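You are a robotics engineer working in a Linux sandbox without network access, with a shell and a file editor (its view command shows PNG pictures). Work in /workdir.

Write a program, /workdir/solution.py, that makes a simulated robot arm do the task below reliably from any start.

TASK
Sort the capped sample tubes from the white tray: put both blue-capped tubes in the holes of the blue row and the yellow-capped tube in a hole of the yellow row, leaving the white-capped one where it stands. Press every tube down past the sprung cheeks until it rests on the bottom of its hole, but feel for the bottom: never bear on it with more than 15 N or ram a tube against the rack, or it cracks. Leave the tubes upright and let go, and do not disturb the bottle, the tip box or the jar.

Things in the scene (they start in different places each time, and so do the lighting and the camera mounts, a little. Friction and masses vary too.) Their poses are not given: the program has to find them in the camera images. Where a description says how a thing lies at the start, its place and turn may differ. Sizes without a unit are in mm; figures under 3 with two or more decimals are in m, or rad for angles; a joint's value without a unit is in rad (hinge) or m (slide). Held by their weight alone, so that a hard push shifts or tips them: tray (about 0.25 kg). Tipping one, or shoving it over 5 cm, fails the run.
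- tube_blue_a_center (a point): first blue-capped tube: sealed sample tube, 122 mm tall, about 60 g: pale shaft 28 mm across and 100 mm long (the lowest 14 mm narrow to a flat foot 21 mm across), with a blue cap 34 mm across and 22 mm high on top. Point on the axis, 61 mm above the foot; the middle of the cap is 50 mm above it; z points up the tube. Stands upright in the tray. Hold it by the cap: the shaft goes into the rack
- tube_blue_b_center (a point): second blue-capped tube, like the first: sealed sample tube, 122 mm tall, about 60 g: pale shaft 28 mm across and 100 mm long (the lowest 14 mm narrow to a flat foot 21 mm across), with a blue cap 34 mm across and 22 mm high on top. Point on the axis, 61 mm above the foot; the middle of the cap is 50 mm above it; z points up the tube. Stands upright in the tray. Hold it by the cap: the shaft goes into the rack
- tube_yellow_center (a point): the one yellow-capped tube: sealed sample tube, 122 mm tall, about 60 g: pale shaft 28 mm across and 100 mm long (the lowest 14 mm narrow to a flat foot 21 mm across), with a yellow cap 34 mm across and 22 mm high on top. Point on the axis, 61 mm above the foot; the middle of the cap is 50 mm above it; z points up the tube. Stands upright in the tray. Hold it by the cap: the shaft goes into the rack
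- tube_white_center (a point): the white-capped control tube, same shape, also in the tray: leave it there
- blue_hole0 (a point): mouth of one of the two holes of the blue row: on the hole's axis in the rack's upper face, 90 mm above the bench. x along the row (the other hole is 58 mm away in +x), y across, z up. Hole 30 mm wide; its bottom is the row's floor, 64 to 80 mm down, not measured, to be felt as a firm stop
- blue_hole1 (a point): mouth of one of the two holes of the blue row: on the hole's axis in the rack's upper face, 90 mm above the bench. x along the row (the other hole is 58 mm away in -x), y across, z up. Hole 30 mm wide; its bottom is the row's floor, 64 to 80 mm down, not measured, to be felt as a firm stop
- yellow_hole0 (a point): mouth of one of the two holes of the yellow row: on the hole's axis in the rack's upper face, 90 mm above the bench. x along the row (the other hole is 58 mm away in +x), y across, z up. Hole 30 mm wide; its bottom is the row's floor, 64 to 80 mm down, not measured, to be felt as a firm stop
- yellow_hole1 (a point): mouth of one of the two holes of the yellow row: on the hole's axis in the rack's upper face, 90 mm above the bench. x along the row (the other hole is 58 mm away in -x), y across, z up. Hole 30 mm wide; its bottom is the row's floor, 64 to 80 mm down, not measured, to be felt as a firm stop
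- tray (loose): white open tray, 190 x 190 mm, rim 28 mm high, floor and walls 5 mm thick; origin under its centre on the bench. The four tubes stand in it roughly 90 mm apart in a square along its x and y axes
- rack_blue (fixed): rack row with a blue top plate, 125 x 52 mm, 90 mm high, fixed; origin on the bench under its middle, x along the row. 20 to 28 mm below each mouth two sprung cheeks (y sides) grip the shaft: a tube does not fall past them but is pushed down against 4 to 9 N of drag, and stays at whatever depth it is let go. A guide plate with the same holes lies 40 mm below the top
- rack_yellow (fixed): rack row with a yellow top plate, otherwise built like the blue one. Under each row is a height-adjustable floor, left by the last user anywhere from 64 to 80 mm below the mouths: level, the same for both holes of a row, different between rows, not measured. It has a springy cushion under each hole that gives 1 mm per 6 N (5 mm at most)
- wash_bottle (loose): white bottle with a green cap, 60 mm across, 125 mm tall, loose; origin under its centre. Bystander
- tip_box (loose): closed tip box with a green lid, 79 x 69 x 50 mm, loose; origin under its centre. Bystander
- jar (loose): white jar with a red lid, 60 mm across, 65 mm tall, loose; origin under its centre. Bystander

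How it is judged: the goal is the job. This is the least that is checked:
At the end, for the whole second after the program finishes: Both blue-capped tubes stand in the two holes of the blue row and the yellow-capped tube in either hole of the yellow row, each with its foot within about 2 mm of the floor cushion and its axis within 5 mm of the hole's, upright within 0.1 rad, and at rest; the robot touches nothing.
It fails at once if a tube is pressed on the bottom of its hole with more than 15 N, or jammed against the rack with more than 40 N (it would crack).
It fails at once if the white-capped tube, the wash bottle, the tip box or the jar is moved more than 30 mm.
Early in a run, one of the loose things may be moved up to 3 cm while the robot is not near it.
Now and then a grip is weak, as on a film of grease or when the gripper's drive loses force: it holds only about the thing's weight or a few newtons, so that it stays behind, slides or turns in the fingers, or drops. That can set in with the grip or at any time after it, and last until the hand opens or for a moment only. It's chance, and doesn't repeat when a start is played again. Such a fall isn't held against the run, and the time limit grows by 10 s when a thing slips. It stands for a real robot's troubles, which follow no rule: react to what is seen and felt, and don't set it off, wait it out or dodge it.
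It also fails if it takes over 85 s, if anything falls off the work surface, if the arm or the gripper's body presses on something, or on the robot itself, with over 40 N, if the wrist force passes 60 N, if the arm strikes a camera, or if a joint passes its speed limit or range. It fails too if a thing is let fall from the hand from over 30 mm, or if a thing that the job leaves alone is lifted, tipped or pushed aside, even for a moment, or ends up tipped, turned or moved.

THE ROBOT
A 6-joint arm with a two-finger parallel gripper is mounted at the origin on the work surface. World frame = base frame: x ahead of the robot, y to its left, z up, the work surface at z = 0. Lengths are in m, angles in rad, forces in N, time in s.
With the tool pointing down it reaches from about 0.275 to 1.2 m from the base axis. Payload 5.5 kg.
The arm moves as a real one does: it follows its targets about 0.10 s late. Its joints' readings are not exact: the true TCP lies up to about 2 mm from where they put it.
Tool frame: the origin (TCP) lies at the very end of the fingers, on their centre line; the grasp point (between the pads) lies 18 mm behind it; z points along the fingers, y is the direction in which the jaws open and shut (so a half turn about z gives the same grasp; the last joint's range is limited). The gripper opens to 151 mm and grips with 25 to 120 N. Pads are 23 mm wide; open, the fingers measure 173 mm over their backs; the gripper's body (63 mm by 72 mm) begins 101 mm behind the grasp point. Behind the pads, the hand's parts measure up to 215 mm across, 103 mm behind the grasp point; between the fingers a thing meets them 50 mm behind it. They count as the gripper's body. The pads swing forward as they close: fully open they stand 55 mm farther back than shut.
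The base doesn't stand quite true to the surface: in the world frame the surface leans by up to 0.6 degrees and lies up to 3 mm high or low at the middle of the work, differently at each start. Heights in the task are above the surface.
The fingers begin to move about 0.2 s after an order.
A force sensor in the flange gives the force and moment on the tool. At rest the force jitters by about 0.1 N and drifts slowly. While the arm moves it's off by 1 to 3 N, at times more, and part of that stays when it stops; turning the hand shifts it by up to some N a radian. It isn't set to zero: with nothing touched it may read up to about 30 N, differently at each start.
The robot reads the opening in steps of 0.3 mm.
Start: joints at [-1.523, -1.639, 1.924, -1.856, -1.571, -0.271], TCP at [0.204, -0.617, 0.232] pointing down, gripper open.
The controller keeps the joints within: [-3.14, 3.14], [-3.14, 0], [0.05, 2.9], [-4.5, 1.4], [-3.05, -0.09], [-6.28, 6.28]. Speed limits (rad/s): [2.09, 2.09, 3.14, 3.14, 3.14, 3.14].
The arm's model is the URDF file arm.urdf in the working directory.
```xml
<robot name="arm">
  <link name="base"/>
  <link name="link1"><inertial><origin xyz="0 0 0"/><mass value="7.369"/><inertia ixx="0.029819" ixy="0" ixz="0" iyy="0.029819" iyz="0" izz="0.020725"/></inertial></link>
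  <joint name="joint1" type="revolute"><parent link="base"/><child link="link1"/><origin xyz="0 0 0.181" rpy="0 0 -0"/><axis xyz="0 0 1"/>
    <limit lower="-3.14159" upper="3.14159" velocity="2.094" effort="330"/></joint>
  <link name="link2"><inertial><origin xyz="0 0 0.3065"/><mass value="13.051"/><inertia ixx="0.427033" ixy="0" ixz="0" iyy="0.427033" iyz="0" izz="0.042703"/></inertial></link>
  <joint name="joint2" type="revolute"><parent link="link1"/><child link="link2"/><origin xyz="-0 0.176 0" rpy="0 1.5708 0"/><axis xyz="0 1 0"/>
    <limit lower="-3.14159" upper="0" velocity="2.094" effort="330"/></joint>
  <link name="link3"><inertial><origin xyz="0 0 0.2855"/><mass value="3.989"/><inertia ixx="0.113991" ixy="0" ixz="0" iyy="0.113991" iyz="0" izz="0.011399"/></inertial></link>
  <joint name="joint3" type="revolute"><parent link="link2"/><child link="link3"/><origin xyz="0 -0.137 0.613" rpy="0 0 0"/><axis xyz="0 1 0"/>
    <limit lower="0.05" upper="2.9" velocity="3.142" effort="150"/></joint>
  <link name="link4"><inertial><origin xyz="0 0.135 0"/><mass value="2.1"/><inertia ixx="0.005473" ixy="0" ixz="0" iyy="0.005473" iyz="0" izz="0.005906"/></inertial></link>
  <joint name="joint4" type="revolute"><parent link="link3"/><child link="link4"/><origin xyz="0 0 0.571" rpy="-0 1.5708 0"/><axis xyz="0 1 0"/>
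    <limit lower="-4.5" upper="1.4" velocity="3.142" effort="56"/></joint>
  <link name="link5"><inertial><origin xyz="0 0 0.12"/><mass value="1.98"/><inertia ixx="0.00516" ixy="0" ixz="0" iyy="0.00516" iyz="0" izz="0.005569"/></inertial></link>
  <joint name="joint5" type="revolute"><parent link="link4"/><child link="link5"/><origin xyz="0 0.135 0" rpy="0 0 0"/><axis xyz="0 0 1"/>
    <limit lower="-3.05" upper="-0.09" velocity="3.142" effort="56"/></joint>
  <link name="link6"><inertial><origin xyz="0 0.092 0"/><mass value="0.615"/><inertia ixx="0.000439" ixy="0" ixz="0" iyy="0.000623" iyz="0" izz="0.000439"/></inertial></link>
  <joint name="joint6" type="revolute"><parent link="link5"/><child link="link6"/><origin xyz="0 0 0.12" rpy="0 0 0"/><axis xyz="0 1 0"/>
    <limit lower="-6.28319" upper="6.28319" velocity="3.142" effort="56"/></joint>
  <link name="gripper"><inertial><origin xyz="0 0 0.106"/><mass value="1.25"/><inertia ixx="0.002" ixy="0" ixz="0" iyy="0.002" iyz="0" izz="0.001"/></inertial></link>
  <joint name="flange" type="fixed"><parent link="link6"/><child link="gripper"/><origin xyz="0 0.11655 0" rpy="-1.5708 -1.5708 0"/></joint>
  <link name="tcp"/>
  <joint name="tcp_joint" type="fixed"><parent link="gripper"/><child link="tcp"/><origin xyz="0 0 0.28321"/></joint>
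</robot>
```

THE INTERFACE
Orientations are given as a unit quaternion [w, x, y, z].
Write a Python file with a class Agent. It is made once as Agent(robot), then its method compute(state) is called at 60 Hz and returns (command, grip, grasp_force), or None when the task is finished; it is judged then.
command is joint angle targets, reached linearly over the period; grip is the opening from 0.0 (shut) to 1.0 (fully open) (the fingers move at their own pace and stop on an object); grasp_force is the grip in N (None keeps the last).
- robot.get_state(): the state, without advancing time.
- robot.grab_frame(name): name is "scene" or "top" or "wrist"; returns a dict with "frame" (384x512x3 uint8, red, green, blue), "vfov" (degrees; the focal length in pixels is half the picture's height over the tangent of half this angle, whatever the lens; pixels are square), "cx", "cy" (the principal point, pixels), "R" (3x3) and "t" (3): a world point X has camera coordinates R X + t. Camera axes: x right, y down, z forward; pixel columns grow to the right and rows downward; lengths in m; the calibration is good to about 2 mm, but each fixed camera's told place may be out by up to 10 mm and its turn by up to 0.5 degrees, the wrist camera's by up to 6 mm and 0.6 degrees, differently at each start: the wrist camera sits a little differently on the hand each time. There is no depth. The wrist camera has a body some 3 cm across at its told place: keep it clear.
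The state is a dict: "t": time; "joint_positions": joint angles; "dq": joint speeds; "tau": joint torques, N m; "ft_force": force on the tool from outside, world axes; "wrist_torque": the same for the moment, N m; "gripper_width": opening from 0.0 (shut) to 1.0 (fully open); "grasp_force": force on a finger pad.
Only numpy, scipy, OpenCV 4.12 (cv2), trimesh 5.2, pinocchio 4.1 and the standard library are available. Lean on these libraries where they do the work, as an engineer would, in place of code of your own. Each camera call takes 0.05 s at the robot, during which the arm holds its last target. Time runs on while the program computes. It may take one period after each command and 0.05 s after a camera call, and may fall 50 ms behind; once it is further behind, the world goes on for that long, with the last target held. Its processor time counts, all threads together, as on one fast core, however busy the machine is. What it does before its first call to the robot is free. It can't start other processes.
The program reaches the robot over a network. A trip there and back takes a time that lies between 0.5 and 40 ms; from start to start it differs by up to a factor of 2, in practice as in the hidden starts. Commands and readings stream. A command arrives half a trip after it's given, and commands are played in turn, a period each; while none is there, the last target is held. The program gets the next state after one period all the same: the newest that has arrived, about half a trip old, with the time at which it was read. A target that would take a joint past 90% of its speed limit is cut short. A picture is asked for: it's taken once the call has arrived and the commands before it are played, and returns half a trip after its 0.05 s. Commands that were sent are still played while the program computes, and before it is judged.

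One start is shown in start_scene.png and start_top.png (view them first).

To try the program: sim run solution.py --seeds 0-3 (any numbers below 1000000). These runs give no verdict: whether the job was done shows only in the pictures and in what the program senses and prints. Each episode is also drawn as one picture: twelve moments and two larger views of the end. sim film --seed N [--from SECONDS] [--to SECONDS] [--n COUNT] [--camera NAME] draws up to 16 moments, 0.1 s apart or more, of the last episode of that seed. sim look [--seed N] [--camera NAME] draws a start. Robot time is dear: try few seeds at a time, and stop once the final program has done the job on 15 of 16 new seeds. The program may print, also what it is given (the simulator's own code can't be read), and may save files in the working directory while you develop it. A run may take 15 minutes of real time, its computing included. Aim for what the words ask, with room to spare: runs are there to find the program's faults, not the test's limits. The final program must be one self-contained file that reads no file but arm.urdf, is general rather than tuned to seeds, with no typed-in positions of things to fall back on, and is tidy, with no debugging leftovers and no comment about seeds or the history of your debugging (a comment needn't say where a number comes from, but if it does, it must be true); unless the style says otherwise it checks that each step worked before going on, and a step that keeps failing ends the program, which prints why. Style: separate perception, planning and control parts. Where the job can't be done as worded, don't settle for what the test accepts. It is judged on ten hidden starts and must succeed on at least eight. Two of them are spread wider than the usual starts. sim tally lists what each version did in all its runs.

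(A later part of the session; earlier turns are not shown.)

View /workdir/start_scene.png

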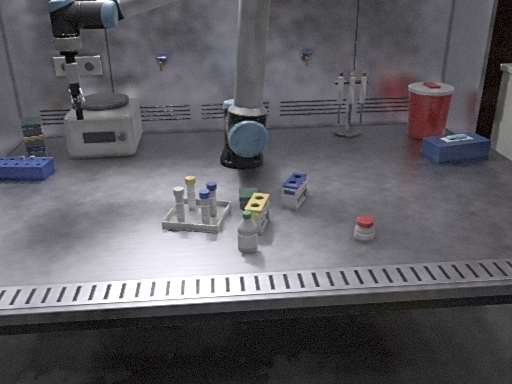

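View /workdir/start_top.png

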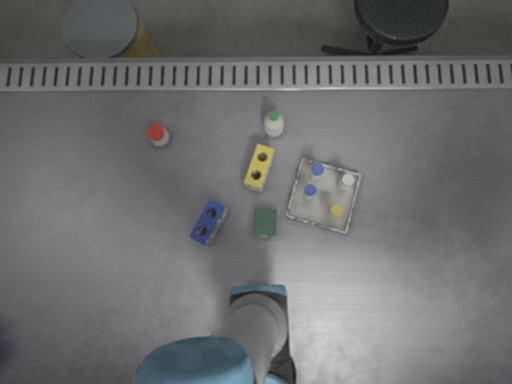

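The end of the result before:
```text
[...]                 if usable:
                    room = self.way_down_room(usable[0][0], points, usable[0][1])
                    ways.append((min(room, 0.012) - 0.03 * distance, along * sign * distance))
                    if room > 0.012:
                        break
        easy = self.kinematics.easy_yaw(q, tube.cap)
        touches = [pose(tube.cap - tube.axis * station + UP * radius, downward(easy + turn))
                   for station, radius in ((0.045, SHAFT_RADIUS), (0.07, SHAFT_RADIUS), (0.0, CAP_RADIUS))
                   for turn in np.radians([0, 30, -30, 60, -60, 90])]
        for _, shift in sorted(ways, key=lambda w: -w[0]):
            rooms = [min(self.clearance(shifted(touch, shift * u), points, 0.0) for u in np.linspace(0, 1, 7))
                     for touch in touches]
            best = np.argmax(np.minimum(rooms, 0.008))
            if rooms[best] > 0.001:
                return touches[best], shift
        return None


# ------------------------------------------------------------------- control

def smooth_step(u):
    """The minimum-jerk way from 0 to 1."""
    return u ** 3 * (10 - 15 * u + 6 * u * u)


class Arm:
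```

```bash
cd /workdir && ls && cat dev/inj_a.py && sim tally | tail -40
```

```bash
cd /workdir && sed -n 1,800p solution.py
```

```text
arm.urdf
dev
m.png
m5.png
m6.png
m7.png
p.png
p5.png
pics
solution.py
start_scene.png
start_top.png
import sys; sys.path[:0]=['/workdir','/workdir/dev']
import logged, solution as S, numpy as np
class Agent(logged.Agent):
    """Dev only: lets the tube go once, part of the way to the rack."""
    done=False; t0=None
    def insert(s,tube):
        if not s.done and tube is s.scene.tubes[WHICH]: s.t0=s.arm.state['t']+DELAY; s.done=True
        yield from super().insert(tube)
    def compute(s,st):
        r=super().compute(st)
        if r and s.t0 and 0<st['t']-s.t0<LONG: r=(r[0],WIDTH/.151,r[2])
        return r
WHICH=0;DELAY=1.2;LONG=.08;WIDTH=.04
version 1, dev/explore.py: 1 runs, on seeds 0; peak wrist force 2 N, highest fall 0 mm, largest shift of a thing to be left alone 0 mm
version 2, dev/logged.py: 4 runs, on seeds 0-2; peak wrist force 8 N, highest fall 0 mm, largest shift of a thing to be left alone 0 mm
version 3, dev/logged.py: 4 runs, on seeds 1-4; peak wrist force 10 N, highest fall 0 mm, largest shift of a thing to be left alone 0 mm
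version 4, dev/inj_a.py: 3 runs, on seeds 5-7; peak wrist force 10 N, highest fall 128 mm, largest shift of a thing to be left alone 242 mm
version 5, dev/inj_a.py: 8 runs, on seeds 7-10; peak wrist force 22 N, highest fall 133 mm, largest shift of a thing to be left alone 13 mm
version 6, dev/inj_b.py: 3 runs, on seeds 11-13; peak wrist force 25 N, highest fall 32 mm, largest shift of a thing to be left alone 0 mm
version 7, dev/inj_b.py: 3 runs, on seeds 11-13; peak wrist force 39 N, highest fall 32 mm, largest shift of a thing to be left alone 0 mm
version 8, dev/inj_b.py: 2 runs, on seeds 13-14; peak wrist force 10 N, highest fall 22 mm, largest shift of a thing to be left alone 0 mm
version 9, dev/logged.py: 4 runs, on seeds 20-23; peak wrist force 9 N, highest fall 0 mm, largest shift of a thing to be left alone 0 mm
The program as it stands hasn't run.
```

```text
"""Sort capped sample tubes from a tray into two rack rows, feeling for the bottom of each hole.

Perception  finds the things, calibrates the wrist camera on the racks and watches the tube in the fingers.
Planner     chooses hand poses and heights that keep clear of everything known.
Arm         moves and feels.
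Agent       strings the steps together, checks each of them and recovers from slips and drops.
"""
from collections import deque
from dataclasses import dataclass, field
from itertools import combinations, product

import cv2
import numpy as np
import pinocchio as pin
from scipy.ndimage import gaussian_filter1d
from scipy.optimize import least_squares

cv2.setNumThreads(1)

DT = 1 / 60
UP = np.array([0.0, 0.0, 1.0])

# Sizes of the things, m.
TUBE_LENGTH, SHAFT_RADIUS, FOOT_RADIUS = 0.122, 0.014, 0.0105
CAP_RADIUS, CAP_HEIGHT = 0.017, 0.022
CAP_SEEN_RADIUS = 0.0165  # between the ribs
CAP_ABOVE_FOOT = 0.111  # middle of the cap
TRAY_SIZE, TRAY_RIM, TRAY_WALL = 0.190, 0.028, 0.005
RACK_SIZE, RACK_HEIGHT, PLATE_THICKNESS = (0.125, 0.052), 0.090, 0.008
HOLE_RADIUS, HOLE_PITCH = 0.015, 0.058
CHEEK_DEPTH = 0.032  # of the foot of a tube that rests on the cheeks
GUIDE_DEPTH = 0.040
FLOOR_DEPTHS = (0.064, 0.080)
DEPTH_MARGIN = 0.005

# The hand.
MAX_OPENING, WIDE_OPENING, OPENING, NARROW_OPENING = 0.151, 0.064, 0.052, 0.046
GRIP_FORCE, FIRM_GRIP_FORCE = 40.0, 80.0
GRASP_DEPTH = 0.020  # from the middle of the cap to the TCP
NEAREST_REACH = 0.30

# Feeling for the bottom.
FEEL_DEPTH = 0.055  # from here on, which leaves room to learn the drag before the highest floor
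FEEL_SPEED = 0.006
FLOOR_RISE = 3.5  # N over the cheeks' drag
PRESS_LIMIT = 12.0  # N, drag included
JAM_LIMIT = 15.0  # N, on the way past the cheeks and the guide plate

COLOUR_LEVELS = (0.14, 0.095, 0.06)  # least saturation of a patch; the lower ones are for glare
TRIES = 6


class Setback(Exception):
    """A step did not work; it may be tried again."""


class NoRoom(Setback):
    """The hand cannot get at a tube; taking the others away first may help."""


class Failure(Exception):
    """The job cannot be finished."""


# ------------------------------------------------------------------ geometry

def unit(v):
    return v / np.linalg.norm(v)


def wrap(angle):
    return (angle + np.pi) % (2 * np.pi) - np.pi


def azimuth(v):
    return np.arctan2(v[1], v[0])


def direction(yaw, pitch=0.0):
    return np.array([np.cos(yaw) * np.cos(pitch), np.sin(yaw) * np.cos(pitch), np.sin(pitch)])


def pose(position, rotation):
    T = np.eye(4)
    T[:3, :3], T[:3, 3] = rotation, position
    return T


def apply(T, points):
    return points @ T[:3, :3].T + T[:3, 3]


def shifted(T, offset):
    return pose(T[:3, 3] + offset, T[:3, :3])


def about_z(yaw):
    return pin.exp3(UP * yaw)


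def downward(yaw, tilt=0.0):
    """Tool orientation pointing down with its x axis at `yaw`, the fingers then tilted towards that axis."""
    return about_z(yaw) @ np.diag([1.0, -1.0, -1.0]) @ pin.exp3(np.array([0.0, tilt, 0.0]))


def heading(T):
    """The yaw of `downward` that has the same jaw axis as T."""
    return np.arctan2(T[0, 1], -T[1, 1])


def cylinder(start, axis, length, radius, rings=2, count=32):
    """Points on evenly spaced rings round a cylinder."""
    a = unit(np.cross(axis, [1.0, 0.0, 0.0] if abs(axis[0]) < 0.8 else UP))
    turn = np.linspace(0, 2 * np.pi, count, endpoint=False)[:, None]
    ring = start + radius * (np.cos(turn) * a + np.sin(turn) * np.cross(axis, a))
    return np.vstack([ring + axis * s for s in np.linspace(0, length, rings)])


def rectangle(length, width):
    return np.array([[1, 1, 0], [-1, 1, 0], [-1, -1, 0], [1, -1, 0]]) * [length / 2, width / 2, 0]


def square_grid(reach, step):
    steps = np.arange(-reach, reach + step / 2, step)
    return np.array(list(product(steps, steps, [0.0])))


def edges(corners, count):
    """Points along the sides of a polygon."""
    return np.linspace(corners, np.roll(corners, 1, 0), count, endpoint=False).reshape(-1, 3)


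@dataclass(eq=False)
class Rack:
    colour: str
    centre: np.ndarray  # middle of the upper face
    yaw: float

    def mouth(self, hole):
        return self.centre + direction(self.yaw) * HOLE_PITCH * (hole - 0.5)

    def corners(self, depth=0.0):
        return self.centre - UP * depth + rectangle(*RACK_SIZE) @ about_z(self.yaw).T


@dataclass(eq=False)
class Tube:
    colour: str
    cap: np.ndarray  # middle of the cap
    axis: np.ndarray = field(default_factory=UP.copy)  # from foot to cap
    sightings: list = field(default_factory=list)
    hole: int | None = None  # the hole it stands in
    lost: bool = False  # its pose is only a guess
    felt_floor: bool = False
    setbacks: int = 0

    @property
    def foot(self):
        return self.cap - self.axis * CAP_ABOVE_FOOT

    @property
    def upright(self):
        return self.axis[2] > 0.999

    def gap(self, points):
        """Least distance from the points to the tube's surface."""
        station = np.clip((self.cap - points) @ self.axis, 0, CAP_ABOVE_FOOT - FOOT_RADIUS)
        radius = np.where(station < CAP_HEIGHT / 2, CAP_RADIUS, SHAFT_RADIUS)
        return (np.linalg.norm(points - self.cap + station[:, None] * self.axis, axis=1) - radius).min()


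@dataclass(eq=False)
class Bystander:
    top: np.ndarray  # middle of its lid
    outline: np.ndarray  # seen from above, about `top`


@dataclass
class Hold:
    """How a tube sits in the fingers."""
    slide: float = 0.0  # towards the fingertips
    tilt: float = 0.0  # about the jaws' axis
    station: float = 0.0  # how far below the middle of the cap it is gripped

    def point(self, below_cap, radius=0.0):
        """In the tool frame, a point of the tube's axis or, at `radius`, of its side towards the camera."""
        along = np.array([np.sin(self.tilt), 0.0, np.cos(self.tilt)])
        across = np.array([np.cos(self.tilt), 0.0, -np.sin(self.tilt)])
        return UP * (self.slide - GRASP_DEPTH) + np.multiply.outer(below_cap - self.station, along) + radius * across

    @property
    def cap(self):
        return self.point(0.0)

    @property
    def foot(self):
        return self.point(CAP_ABOVE_FOOT)

    def placing(self, foot, yaw):
        """The hand pose that holds the tube upright with its foot at `foot`."""
        R = downward(yaw, -self.tilt)
        return pose(foot - R @ self.foot, R)


# ---------------------------------------------------------------- perception

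@dataclass
class Patch:
    centre: np.ndarray
    size: np.ndarray  # length and width
    yaw: float

    def misfit(self, size):
        return np.abs(self.size - size).max()


class View:
    """One white-balanced picture with its camera model."""

    def __init__(self, shot, correction):
        self.image = cv2.GaussianBlur(shot["frame"].astype(np.float32), (0, 0), 0.7)
        sample = self.image[::6, ::6].reshape(-1, 3) + 1
        self.image /= np.median(sample / sample.mean(1, keepdims=True), axis=0)
        self.R, self.t = np.array(shot["R"]), np.array(shot["t"])
        self.focal = self.image.shape[0] / 2 / np.tan(np.radians(shot["vfov"]) / 2)
        self.principal = np.array([shot["cx"], shot["cy"]])
        self.correction = correction  # shift (3), turn (3) and radial distortion (1) on top of the told values

    def extrinsics(self):
        turn = pin.exp3(self.correction[3:6])
        return turn @ self.R, turn @ self.t + self.correction[:3]

    @property
    def eye(self):
        R, t = self.extrinsics()
        return -R.T @ t

    def project(self, points):
        R, t = self.extrinsics()
        local = points @ R.T + t
        u = local[..., :2] / local[..., 2:]
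        return u * (1 + self.correction[6] * (u * u).sum(-1, keepdims=True)) * self.focal + self.principal

    def rays(self, pixels):
        u = (pixels - self.principal) / self.focal
        u = u / (1 + self.correction[6] * (u * u).sum(-1, keepdims=True))
        return np.concatenate([u, np.ones_like(u[..., :1])], axis=-1) @ self.extrinsics()[0]

    def at_height(self, pixels, z):
        """Where the pixels' rays cross the level z."""
        rays, eye = self.rays(pixels), self.eye
        return eye + rays * (z - eye[2]) / rays[..., 2:]

    def scale(self, point):
        """Pixels per metre at a point."""
        R, t = self.extrinsics()
        return self.focal / (R @ point + t)[2]

    def brightness(self):
        return np.log(cv2.cvtColor(self.image, cv2.COLOR_RGB2GRAY) + 10)

    def chroma(self, colour):
        """How strongly each pixel shows the colour, and whether its hue fits."""
        r, g, b = cv2.split(self.image)
        if colour == "blue":
            return b - (r + g) / 2, b - g > 1.3 * (g - r)
        if colour == "yellow":
            return (r + g) / 2 - b, np.abs(r - g) < 0.8 * (g - b)
        if colour == "green":
            return 1.7 * (g - (r + b) / 2), g > np.maximum(r, b) + 5
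        return r - (g + b) / 2, r - g > 2 * (g - b)

    def saturation(self, colour, floor=12):
        """The colour's strength relative to brightness; `floor` keeps noise in the dark down."""
        r, g, b = cv2.split(self.image)
        return self.chroma(colour)[0] / (np.minimum(np.maximum(np.maximum(r, g), b), 160) + floor)

    def outlines(self, colour, level, min_length=36, ignore=()):
        """Sub-pixel outlines of the coloured patches, as (points, is_hole), outside the bodies in `ignore`."""
        strength, hue_fits = self.chroma(colour)
        mask = ((self.saturation(colour, 40) > level) & hue_fits).astype(np.uint8)
        mask = cv2.morphologyEx(mask, cv2.MORPH_OPEN, np.ones((3, 3), np.uint8))
        for body in ignore:
            hull = cv2.convexHull(np.clip(self.project(body), -4000, 4000).round().astype(np.int32))
            cv2.fillConvexPoly(mask, hull, 0)
            cv2.polylines(mask, [hull], True, 0, 4)
        contours, tree = cv2.findContours(mask, cv2.RETR_CCOMP, cv2.CHAIN_APPROX_NONE)
        steps = np.arange(-3, 3.6, 0.5)
        found = []
        for i, contour in enumerate(contours):
            if len(contour) < min_length:
                continue
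            p = contour[:, 0].astype(float)
            along = np.roll(p, -3, 0) - np.roll(p, 3, 0)
            normal = along[:, ::-1] * [-1, 1] / (np.linalg.norm(along, axis=1)[:, None] + 1e-6)
            profile = sample_at(strength, p[:, None] + normal[:, None] * steps[:, None])
            fall = np.maximum(-np.diff(profile, axis=1), 0) ** 2
            p += normal * ((fall * (steps[1:] - 0.25)).sum(1) / (fall.sum(1) + 1e-6))[:, None]
            p = p[(p > 4).all(1) & (p < np.array(mask.shape[::-1]) - 5).all(1)]
            if len(p) >= min_length / 2:
                found.append((p, tree[0, i, 3] >= 0))
        return found

    def footprint(self, points, z):
        """The rectangle round an outline on the level z."""
        (x, y), (a, b), angle = cv2.minAreaRect(self.at_height(points, z)[:, :2].astype(np.float32))
        return Patch(np.array([x, y, z]), np.array([max(a, b), min(a, b)]), np.radians(angle + 90 * (a < b)))

    def patches(self, colour, z, size, tolerance):
        """The coloured patches of about that size on the level z within the arm's reach, the likeliest first."""
        found = []
        for level in COLOUR_LEVELS:
            patches = [self.footprint(points, z) for points, is_hole in self.outlines(colour, level, 16) if not is_hole]
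            for patch in sorted(patches, key=lambda p: p.misfit(size)):
                is_new = all(np.linalg.norm(patch.centre - p.centre) > size[1] for p in found)
                if is_new and within_work(patch.centre) and patch.misfit(size) < tolerance:
                    found.append(patch)
        return found


def within_work(point):
    """Whether a point lies ahead of the robot and within its reach."""
    return abs(azimuth(point)) < 1.15 and 0.25 < np.hypot(point[0], point[1]) < 1.05


def sample_at(image, pixels):
    return cv2.remap(image, pixels.astype(np.float32), None, cv2.INTER_LINEAR, borderMode=cv2.BORDER_REPLICATE)


def enclosing_circle(points):
    centre, radius = cv2.minEnclosingCircle(points.astype(np.float32))
    return np.array(centre), radius


def outside(model, points):
    """Signed distance of image points from the convex hull of the model's image points."""
    hull = model[cv2.convexHull(model.astype(np.float32), returnPoints=False)[:, 0]]
    edge = np.roll(hull, -1, 0) - hull
    normal = edge[:, ::-1] * [1, -1] / np.linalg.norm(edge, axis=1)[:, None]
    return (points @ normal.T - (hull * normal).sum(1)).max(1)


def robust_fit(residuals, start, spread, scales):
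    """Least squares with a Cauchy loss at each of the `scales` in turn, and a Gaussian prior about `start`."""
    def cost(x, scale):
        r = residuals(x)
        return np.r_[np.sign(r) * scale * np.sqrt(np.log1p((r / scale) ** 2)), (x - start) / spread]

    x = start
    for scale in scales:
        x = least_squares(cost, x, args=(scale,), x_scale=spread, ftol=1e-3, max_nfev=12).x
    return x


def plate_misfit(view, rack, points, hole):
    """Pixel errors of an outline of a rack's plate; edges where its side wall shows count for less."""
    if hole is None:
        top = outside(view.project(rack.corners()), points)
        both = outside(view.project(np.r_[rack.corners(), rack.corners(PLATE_THICKNESS / 2)]), points)
    else:
        rim = cylinder(rack.mouth(hole), UP, 0.0, HOLE_RADIUS, rings=1)
        top = outside(view.project(rim), points)
        both = np.maximum(top, outside(view.project(rim - UP * PLATE_THICKNESS), points))
    return both / (1 + 2 * np.abs(top - both))


def cap_body(cap, axis):
    return cylinder(cap - axis * CAP_HEIGHT / 2, axis, CAP_HEIGHT, CAP_SEEN_RADIUS)


def cap_misfit(sightings, cap, axis):
    body = cap_body(cap, axis)
    return np.concatenate([outside(view.project(body), points) for view, points in sightings])


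def shaft_evidence(view, cap, axes):
    """For each of the axes, how clearly the picture shows a pale shaft running that way from the cap."""
    spine = cap - axes[:, None] * np.linspace(0.02, 0.092, 16)[:, None]
    across = np.cross(axes[:, None], spine - view.eye)
    across /= np.linalg.norm(across, axis=-1, keepdims=True)
    image, total = view.brightness(), 0.0
    for side in (-1, 1):
        inner, outer = (sample_at(image, view.project(spine + side * across * (SHAFT_RADIUS + gap)))
                        for gap in (-0.002, 0.002))
        edge = np.tanh((inner - outer) / 0.15).mean(1)
        total += np.maximum(edge, -0.5 * edge)
    return total + np.tanh((sample_at(image, view.project(spine)) - np.median(image[::8, ::8])) / 0.4).mean(1) / 2


def find_rim(view, colour, cap, reach):
    """How much higher than `cap` an upright tube's cap stands, within `reach`, or None if that is not seen.

    It is told by the cap's lower rim, which shows against the pale shaft whatever lies behind the tube.
    """
    shifts = np.arange(-reach, reach, 0.00025)
< truncated lines 396-531 >
..., 0.027), round_body),
                                             ("green", 0.050, (0.079, 0.069), edges(rectangle(0.079, 0.069), 8)),
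                                             ("red", 0.065, (0.055, 0.052), round_body)):
            known = self.bystanders.get(height)
            for patch in view.patches(colour, self.bench + height, lid, 0.013):
                if known is None or np.linalg.norm(patch.centre - known.top) < 0.06:
                    self.bystanders[height] = Bystander(patch.centre, outline @ about_z(patch.yaw).T)
                    break

    def fit_tray(self, view):
        """Find the tray round the tubes: its rim shows brighter than what lies on either side of it."""
        image = view.brightness()
        sides = TRAY_SIZE - TRAY_WALL + np.array([0.0, -0.015, 0.015])
        loops = [edges(rectangle(side, side), 6) + UP * TRAY_RIM for side in sides]
        tray = pose(np.r_[np.mean([tube.cap[:2] for tube in self.tubes], axis=0), self.bench], np.eye(3))
        for shifts, turns in ((square_grid(0.052, 0.004), range(0, 90, 3)), (square_grid(0.004, 0.001), range(-3, 4))):
            best = []
            for turn in np.radians(turns):
                turned = pose(tray[:3, 3], about_z(turn) @ tray[:3, :3])
                rim, inner, outer = (sample_at(image, view.project(apply(turned, loop) + shifts[:, None]))
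                                     for loop in loops)
                contrast = (np.tanh((rim - inner) / 0.15) + np.tanh((rim - outer) / 0.15)).mean(1)
                best.append((contrast.max(), shifted(turned, shifts[contrast.argmax()])))
            tray = max(best, key=lambda b: b[0])[1]
        self.tray = tray

    def move_tray(self, shift, seen):
        """The tray has been shifted, as the tube `seen` shows: take the other tubes in it along."""
        for tube in self.tubes + [self.white]:
            if tube is not seen and self.ground(tube.cap) > self.bench:
                tube.cap, tube.sightings = tube.cap + shift, []
        self.tray = shifted(self.tray, shift)

    def find_white(self, view):
        """The white cap: a plain, sharp-edged and mostly bright disc at the caps' height in the tray."""
        caps = np.array([tube.cap for tube in self.tubes])
        tops = apply(self.tray, square_grid(0.075, 0.0015))
        tops[:, 2] = caps[:, 2].mean() + CAP_HEIGHT / 2
        tops = tops[np.linalg.norm(tops[:, None] - caps, axis=2).min(1) > 0.04]
        image = view.brightness()
        ring = cylinder(np.zeros(3), UP, 0.0, 1.0, rings=1, count=24)
        core, inner, outer = (sample_at(image, view.project(tops[:, None] + radius * ring))
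                              for radius in CAP_SEEN_RADIUS + np.array([-0.003, -0.0013, 0.0003]))
        sharpness = np.tanh((np.abs(inner - outer) - np.abs(core - inner)) / 0.04)
        merit = (sharpness + 0.5 * np.tanh((core - outer) / 0.06)).mean(1) - 3 * core.std(1)
        self.white = Tube("white", tops[merit.argmax()] - UP * CAP_HEIGHT / 2)

    def note_plates(self):
        """Take a wrist picture and keep the outlines of the plates that show whole in it."""
        view = self.look()
        for rack in self.racks.values():
            for level in COLOUR_LEVELS:
                outlines = view.outlines(rack.colour, level)
                shells = [(points, view.footprint(points, RACK_HEIGHT)) for points, is_hole in outlines if not is_hole]
                shells = [(points, patch) for points, patch in shells
                          if patch.misfit(RACK_SIZE) < 0.009 and np.linalg.norm(patch.centre - rack.centre) < 0.05]
                if shells:
                    break
            else:
                continue
            shell, patch = shells[0]
            self.plate_outlines.append((view, rack.colour, shell[::4], None))
            mouths = view.project(np.array([rack.mouth(0), rack.mouth(1)]) + patch.centre - rack.centre)
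            for points, is_hole in outlines:
                off = np.linalg.norm(mouths - points.mean(0), axis=1)
                if is_hole and off.min() < 12:
                    self.plate_outlines.append((view, rack.colour, points[::3], int(off.argmin())))

    def calibrate(self):
        """Fit the racks and the wrist camera's mounting together to the kept outlines."""
        outlines, rough = self.plate_outlines, self.racks

        def adopt(x):
            self.correction[:] = x[:7]
            return {colour: Rack(colour, p[:3], p[3]) for colour, p in zip(rough, x[7:].reshape(-1, 4))}

        def residuals(x):
            racks = adopt(x)
            return np.concatenate([plate_misfit(view, racks[c], points, hole) for view, c, points, hole in outlines])

        start = [0.0] * 7
        for colour, rack in rough.items():
            middles = [view.footprint(points, RACK_HEIGHT).centre
                       for view, c, points, hole in outlines if c == colour and hole is None]
            if len(middles) < 2:
                raise Setback(f"the wrist camera did not see the {colour} row twice")
            start += [*np.median(middles, axis=0), rack.yaw]
        spread = [0.003] * 3 + [0.005] * 3 + [0.02] + [0.02, 0.02, 0.003, 0.1] * 2
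        x = robust_fit(residuals, np.array(start), np.array(spread), (3.0, 0.5))
        error = np.median(np.abs(residuals(x)))
        if error > 0.6:
            self.correction[:], self.plate_outlines = 0, []
            raise Setback(f"the rows fit their pictures badly ({error:.1f} px)")
        self.racks = adopt(x)
        overhead_error = np.mean([self.racks[c].centre - rough[c].centre for c in rough], axis=0)
        for point in [tube.cap for tube in self.tubes] + [b.top for b in self.bystanders.values()]:
            point += overhead_error

    def cap_outline(self, view, tube, reach, level):
        """The cap-sized outline nearest to where the tube's cap should show, within `reach` of there."""
        rack = self.racks[tube.colour]
        known = [np.r_[rack.corners(), rack.corners(RACK_HEIGHT if tube.lost else 0.02)]]
        if tube.lost:
            known += [cap_body(t.cap, t.axis) for t in self.tubes if t.colour == tube.colour and not t.lost]
        scale, expected, best = view.scale(tube.cap), view.project(tube.cap), None
        for points, is_hole in view.outlines(tube.colour, level, ignore=known):
            centre, radius = enclosing_circle(points)
            off = np.linalg.norm(centre - expected) / scale
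            plump = cv2.contourArea(points.astype(np.float32)) > radius ** 2
            if (not is_hole and plump and 0.6 < radius / scale / CAP_RADIUS < 1.8 and off < reach
                    and within_work(view.at_height(centre, tube.cap[2]))):
                best, reach = points, off
        return best

    def sight_standing(self, view, tube):
        """Refine the place of a standing tube; False if it is not seen standing near there."""
        for level in COLOUR_LEVELS:
            points = self.cap_outline(view, tube, 0.045, level)
            if points is None:
                continue
            start = view.at_height(enclosing_circle(points)[0], tube.cap[2])
            earlier = tube.sightings if np.linalg.norm(start - tube.cap) < 0.004 else []
            sightings = earlier + [(view, points[::2])]
            cap = robust_fit(lambda x: cap_misfit(sightings, x, UP), start, np.array([0.01, 0.01, 0.001]), (1.5, 0.5))
            if np.mean(np.abs(cap_misfit(sightings[-1:], cap, UP)) < 1.2) > 0.5:
                tube.cap, tube.sightings = cap, sightings[:1]
                return True
        return False

    def sight_stray(self, view, tube, reach):
        """Look for a lost tube's cap; returns the sighting, or None."""
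        for level in COLOUR_LEVELS[:2]:
            points = self.cap_outline(view, tube, reach, level)
            if points is not None:
                tube.cap = view.at_height(enclosing_circle(points)[0], tube.cap[2])
                return view, points
        return None

    def fit_stray(self, tube, sightings):
        """The pose of a tube that may lie any way, from its cap and shaft in several pictures."""
        crosses = [pin.skew(unit(view.rays(enclosing_circle(points)[0]))) for view, points in sightings]
        eyes = np.concatenate([cross @ view.eye for cross, (view, _) in zip(crosses, sightings)])
        cap = np.linalg.lstsq(np.vstack(crosses), eyes, rcond=None)[0]
        ground = self.ground(cap)
        if abs(cap[2] - ground - CAP_ABOVE_FOOT) < 0.007 and self.settle_cap(tube, sightings, cap, UP):
            return
        steepest = np.arcsin(np.clip((cap[2] - self.bench - 0.005) / CAP_ABOVE_FOOT, 0, 1))
        coarse = product(np.radians(np.arange(0, 360, 4)), np.arange(steepest, -0.7, -0.06))
        axes = np.array([direction(*angles) for angles in coarse])
        evidence = sum(shaft_evidence(view, cap, axes) for view, _ in sightings) / len(sightings)
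        likely = np.argsort(-evidence)[:40]
        misfit = [np.minimum(np.abs(cap_misfit(sightings, cap, axes[i])), 3).mean() for i in likely]
        axis = axes[likely[np.argmax(evidence[likely] - misfit)]]
        if not self.settle_cap(tube, sightings, cap, axis):
            raise Setback("the fallen tube's pictures do not agree")
        yaw, pitch = azimuth(axis), np.arcsin(axis[2])
        # A cap or a foot that is about as low as it can be lies on the ground.
        lying = self.ground(tube.cap) + CAP_SEEN_RADIUS
        cap_level = lying if tube.cap[2] < lying + 0.005 else tube.cap[2]
        resting = np.arcsin(np.clip((cap_level - self.ground(tube.foot) - SHAFT_RADIUS) / 0.097, -1, 1))
        propped = pitch < resting - 0.12 and tube.gap(self.obstacles(tube)) < 0.008
        pitch = pitch if propped else resting
        axes = np.array([direction(yaw + turn, pitch) for turn in np.radians(np.arange(-6, 6.1, 0.5))])
        tube.axis = axes[np.argmax(sum(shaft_evidence(view, tube.cap, axes) for view, _ in sightings))]

    @staticmethod
    def settle_cap(tube, sightings, cap, axis):
        """Fit the cap's place for a given axis, and adopt both if the pictures agree with them."""
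        cap = robust_fit(lambda x: cap_misfit(sightings, x, axis), cap, np.full(3, 0.01), (2.0, 0.7))
        if np.mean(np.abs(cap_misfit(sightings, cap, axis)) < 1.5) < 0.5:
            return False
        tube.cap, tube.axis, tube.sightings = cap, axis, []
        return True

    def note_knocked_over(self, view):
        """Mark as lost the standing tubes that should be in plain view and are not."""
        for tube in self.tubes:
            u, v = view.project(tube.cap)
            if tube.hole is None and tube.upright and 20 < u < 492 and 20 < v < 220 and not self.cap_shows(view, tube):
                tube.lost = True

    @staticmethod
    def cap_shows(view, tube):
        """Whether the picture has the cap's colour where an upright tube's cap should be, and no empty hole."""
        core = cylinder(tube.cap + UP * CAP_HEIGHT / 2, -UP, CAP_HEIGHT / 2, CAP_RADIUS / 2, rings=3)
        return np.mean(sample_at(view.saturation(tube.colour), view.project(core)[None]) > 0.1) > 0.8


# ------------------------------------------------------------------ planning

class Kinematics:
    def __init__(self):
        self.model = pin.buildModelFromUrdf("arm.urdf")
        self.data = self.model.createData()
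        self.tcp = self.model.getFrameId("tcp")

    def forward(self, q):
        pin.framesForwardKinematics(self.model, self.data, q)
        return self.data.oMf[self.tcp].homogeneous.copy()

    def inverse(self, T, q):
        for _ in range(30):
            now = self.forward(q)
            error = np.r_[T[:3, 3] - now[:3, 3], pin.log3(T[:3, :3] @ now[:3, :3].T)]
            if np.abs(error).max() < 1e-6:
                if np.all((q > self.model.lowerPositionLimit + 0.03) & (q < self.model.upperPositionLimit - 0.03)):
                    return q
                break
            J = pin.computeFrameJacobian(self.model, self.data, q, self.tcp, pin.LOCAL_WORLD_ALIGNED)
            q = q + np.clip(np.linalg.lstsq(J, error, rcond=None)[0], -0.5, 0.5)
        raise Setback(f"the hand cannot reach {T[:3, 3].round(3)}")

    def line(self, q, goal):
        """The straight way to `goal` as a function of 0..1, and the joints at each tenth of it."""
        start = self.forward(q)
        turn = wrap(heading(goal) - heading(start))
        if abs(q[5] + azimuth(goal[:3, 3]) - azimuth(start[:3, 3]) - turn) > 5.8:
            turn -= np.sign(turn) * 2 * np.pi
        lean = pin.log3((about_z(turn) @ start[:3, :3]).T @ goal[:3, :3])

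        def way(u):
            rotation = about_z(u * turn) @ start[:3, :3] @ pin.exp3(u * lean)
            return pose(start[:3, 3] + u * (goal - start)[:3, 3], rotation)

        joints = [q]
        for u in np.linspace(0.1, 1, 10):
            joints.append(self.inverse(way(u), joints[-1]))
        return way, np.array(joints)

    def duration(self, joints, distance, accel):
        """The time a minimum-jerk move along a `line` needs."""
        rates = 10 * np.abs(np.diff(joints, axis=0)).max(0)
        return max(0.2, np.sqrt(5.8 * distance / accel), np.sqrt(5.8 * rates.max() / 10),
                   (1.875 * rates / (0.85 * self.model.velocityLimit)).max())

    def follow_safely(self, q, goals):
        """The joints after passing the goals, or None if the wrist would come near the bench or the arm."""
        for goal in goals:
            try:
                joints = self.line(q, goal)[1]
            except Setback:
                return None
            for q in joints[2::2]:
                self.forward(q)
                wrist = np.array([self.data.oMi[i].translation for i in (4, 5, 6)])
                folded = np.hypot(*wrist[2, :2]) < 0.27 or q[2] > 2.7 or abs(q[4] + np.pi / 2) > 1.1
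                if folded or wrist[:, 2].min() < 0.21:
                    return None
        return q

    def easy_yaw(self, q, point):
        """The hand's yaw over `point` that turns the last joint only to bring it back from far out."""
        hand = self.forward(q)
        return heading(hand) + azimuth(point) - azimuth(hand[:3, 3]) + q[5] - np.clip(q[5], -1.5, 1.5)


class Planner:
    """Chooses hand poses and heights that keep clear of what is known."""

    def __init__(self, scene, kinematics):
        self.scene, self.kinematics = scene, kinematics

    @staticmethod
    def clearance(hand, points, opening=OPENING):
        """Least distance from the points to the hand, which is modelled as boxes in the tool frame."""
        boxes = (((0.0, 0.0, -0.020), (0.012, opening / 2 + 0.012, 0.020)),  # fingers
                 ((0.0, 0.0, -0.047), (0.012, opening / 2 + 0.019, 0.010)),  # knuckles
                 ((0.0, 0.0, -0.090), (0.017, opening / 2 + 0.034, 0.036)),  # links
                 ((0.0, 0.0, -0.202), (0.038, 0.048, 0.083)),  # body
                 ((0.100, 0.0, -0.223), (0.025, 0.040, 0.025)),  # camera
```

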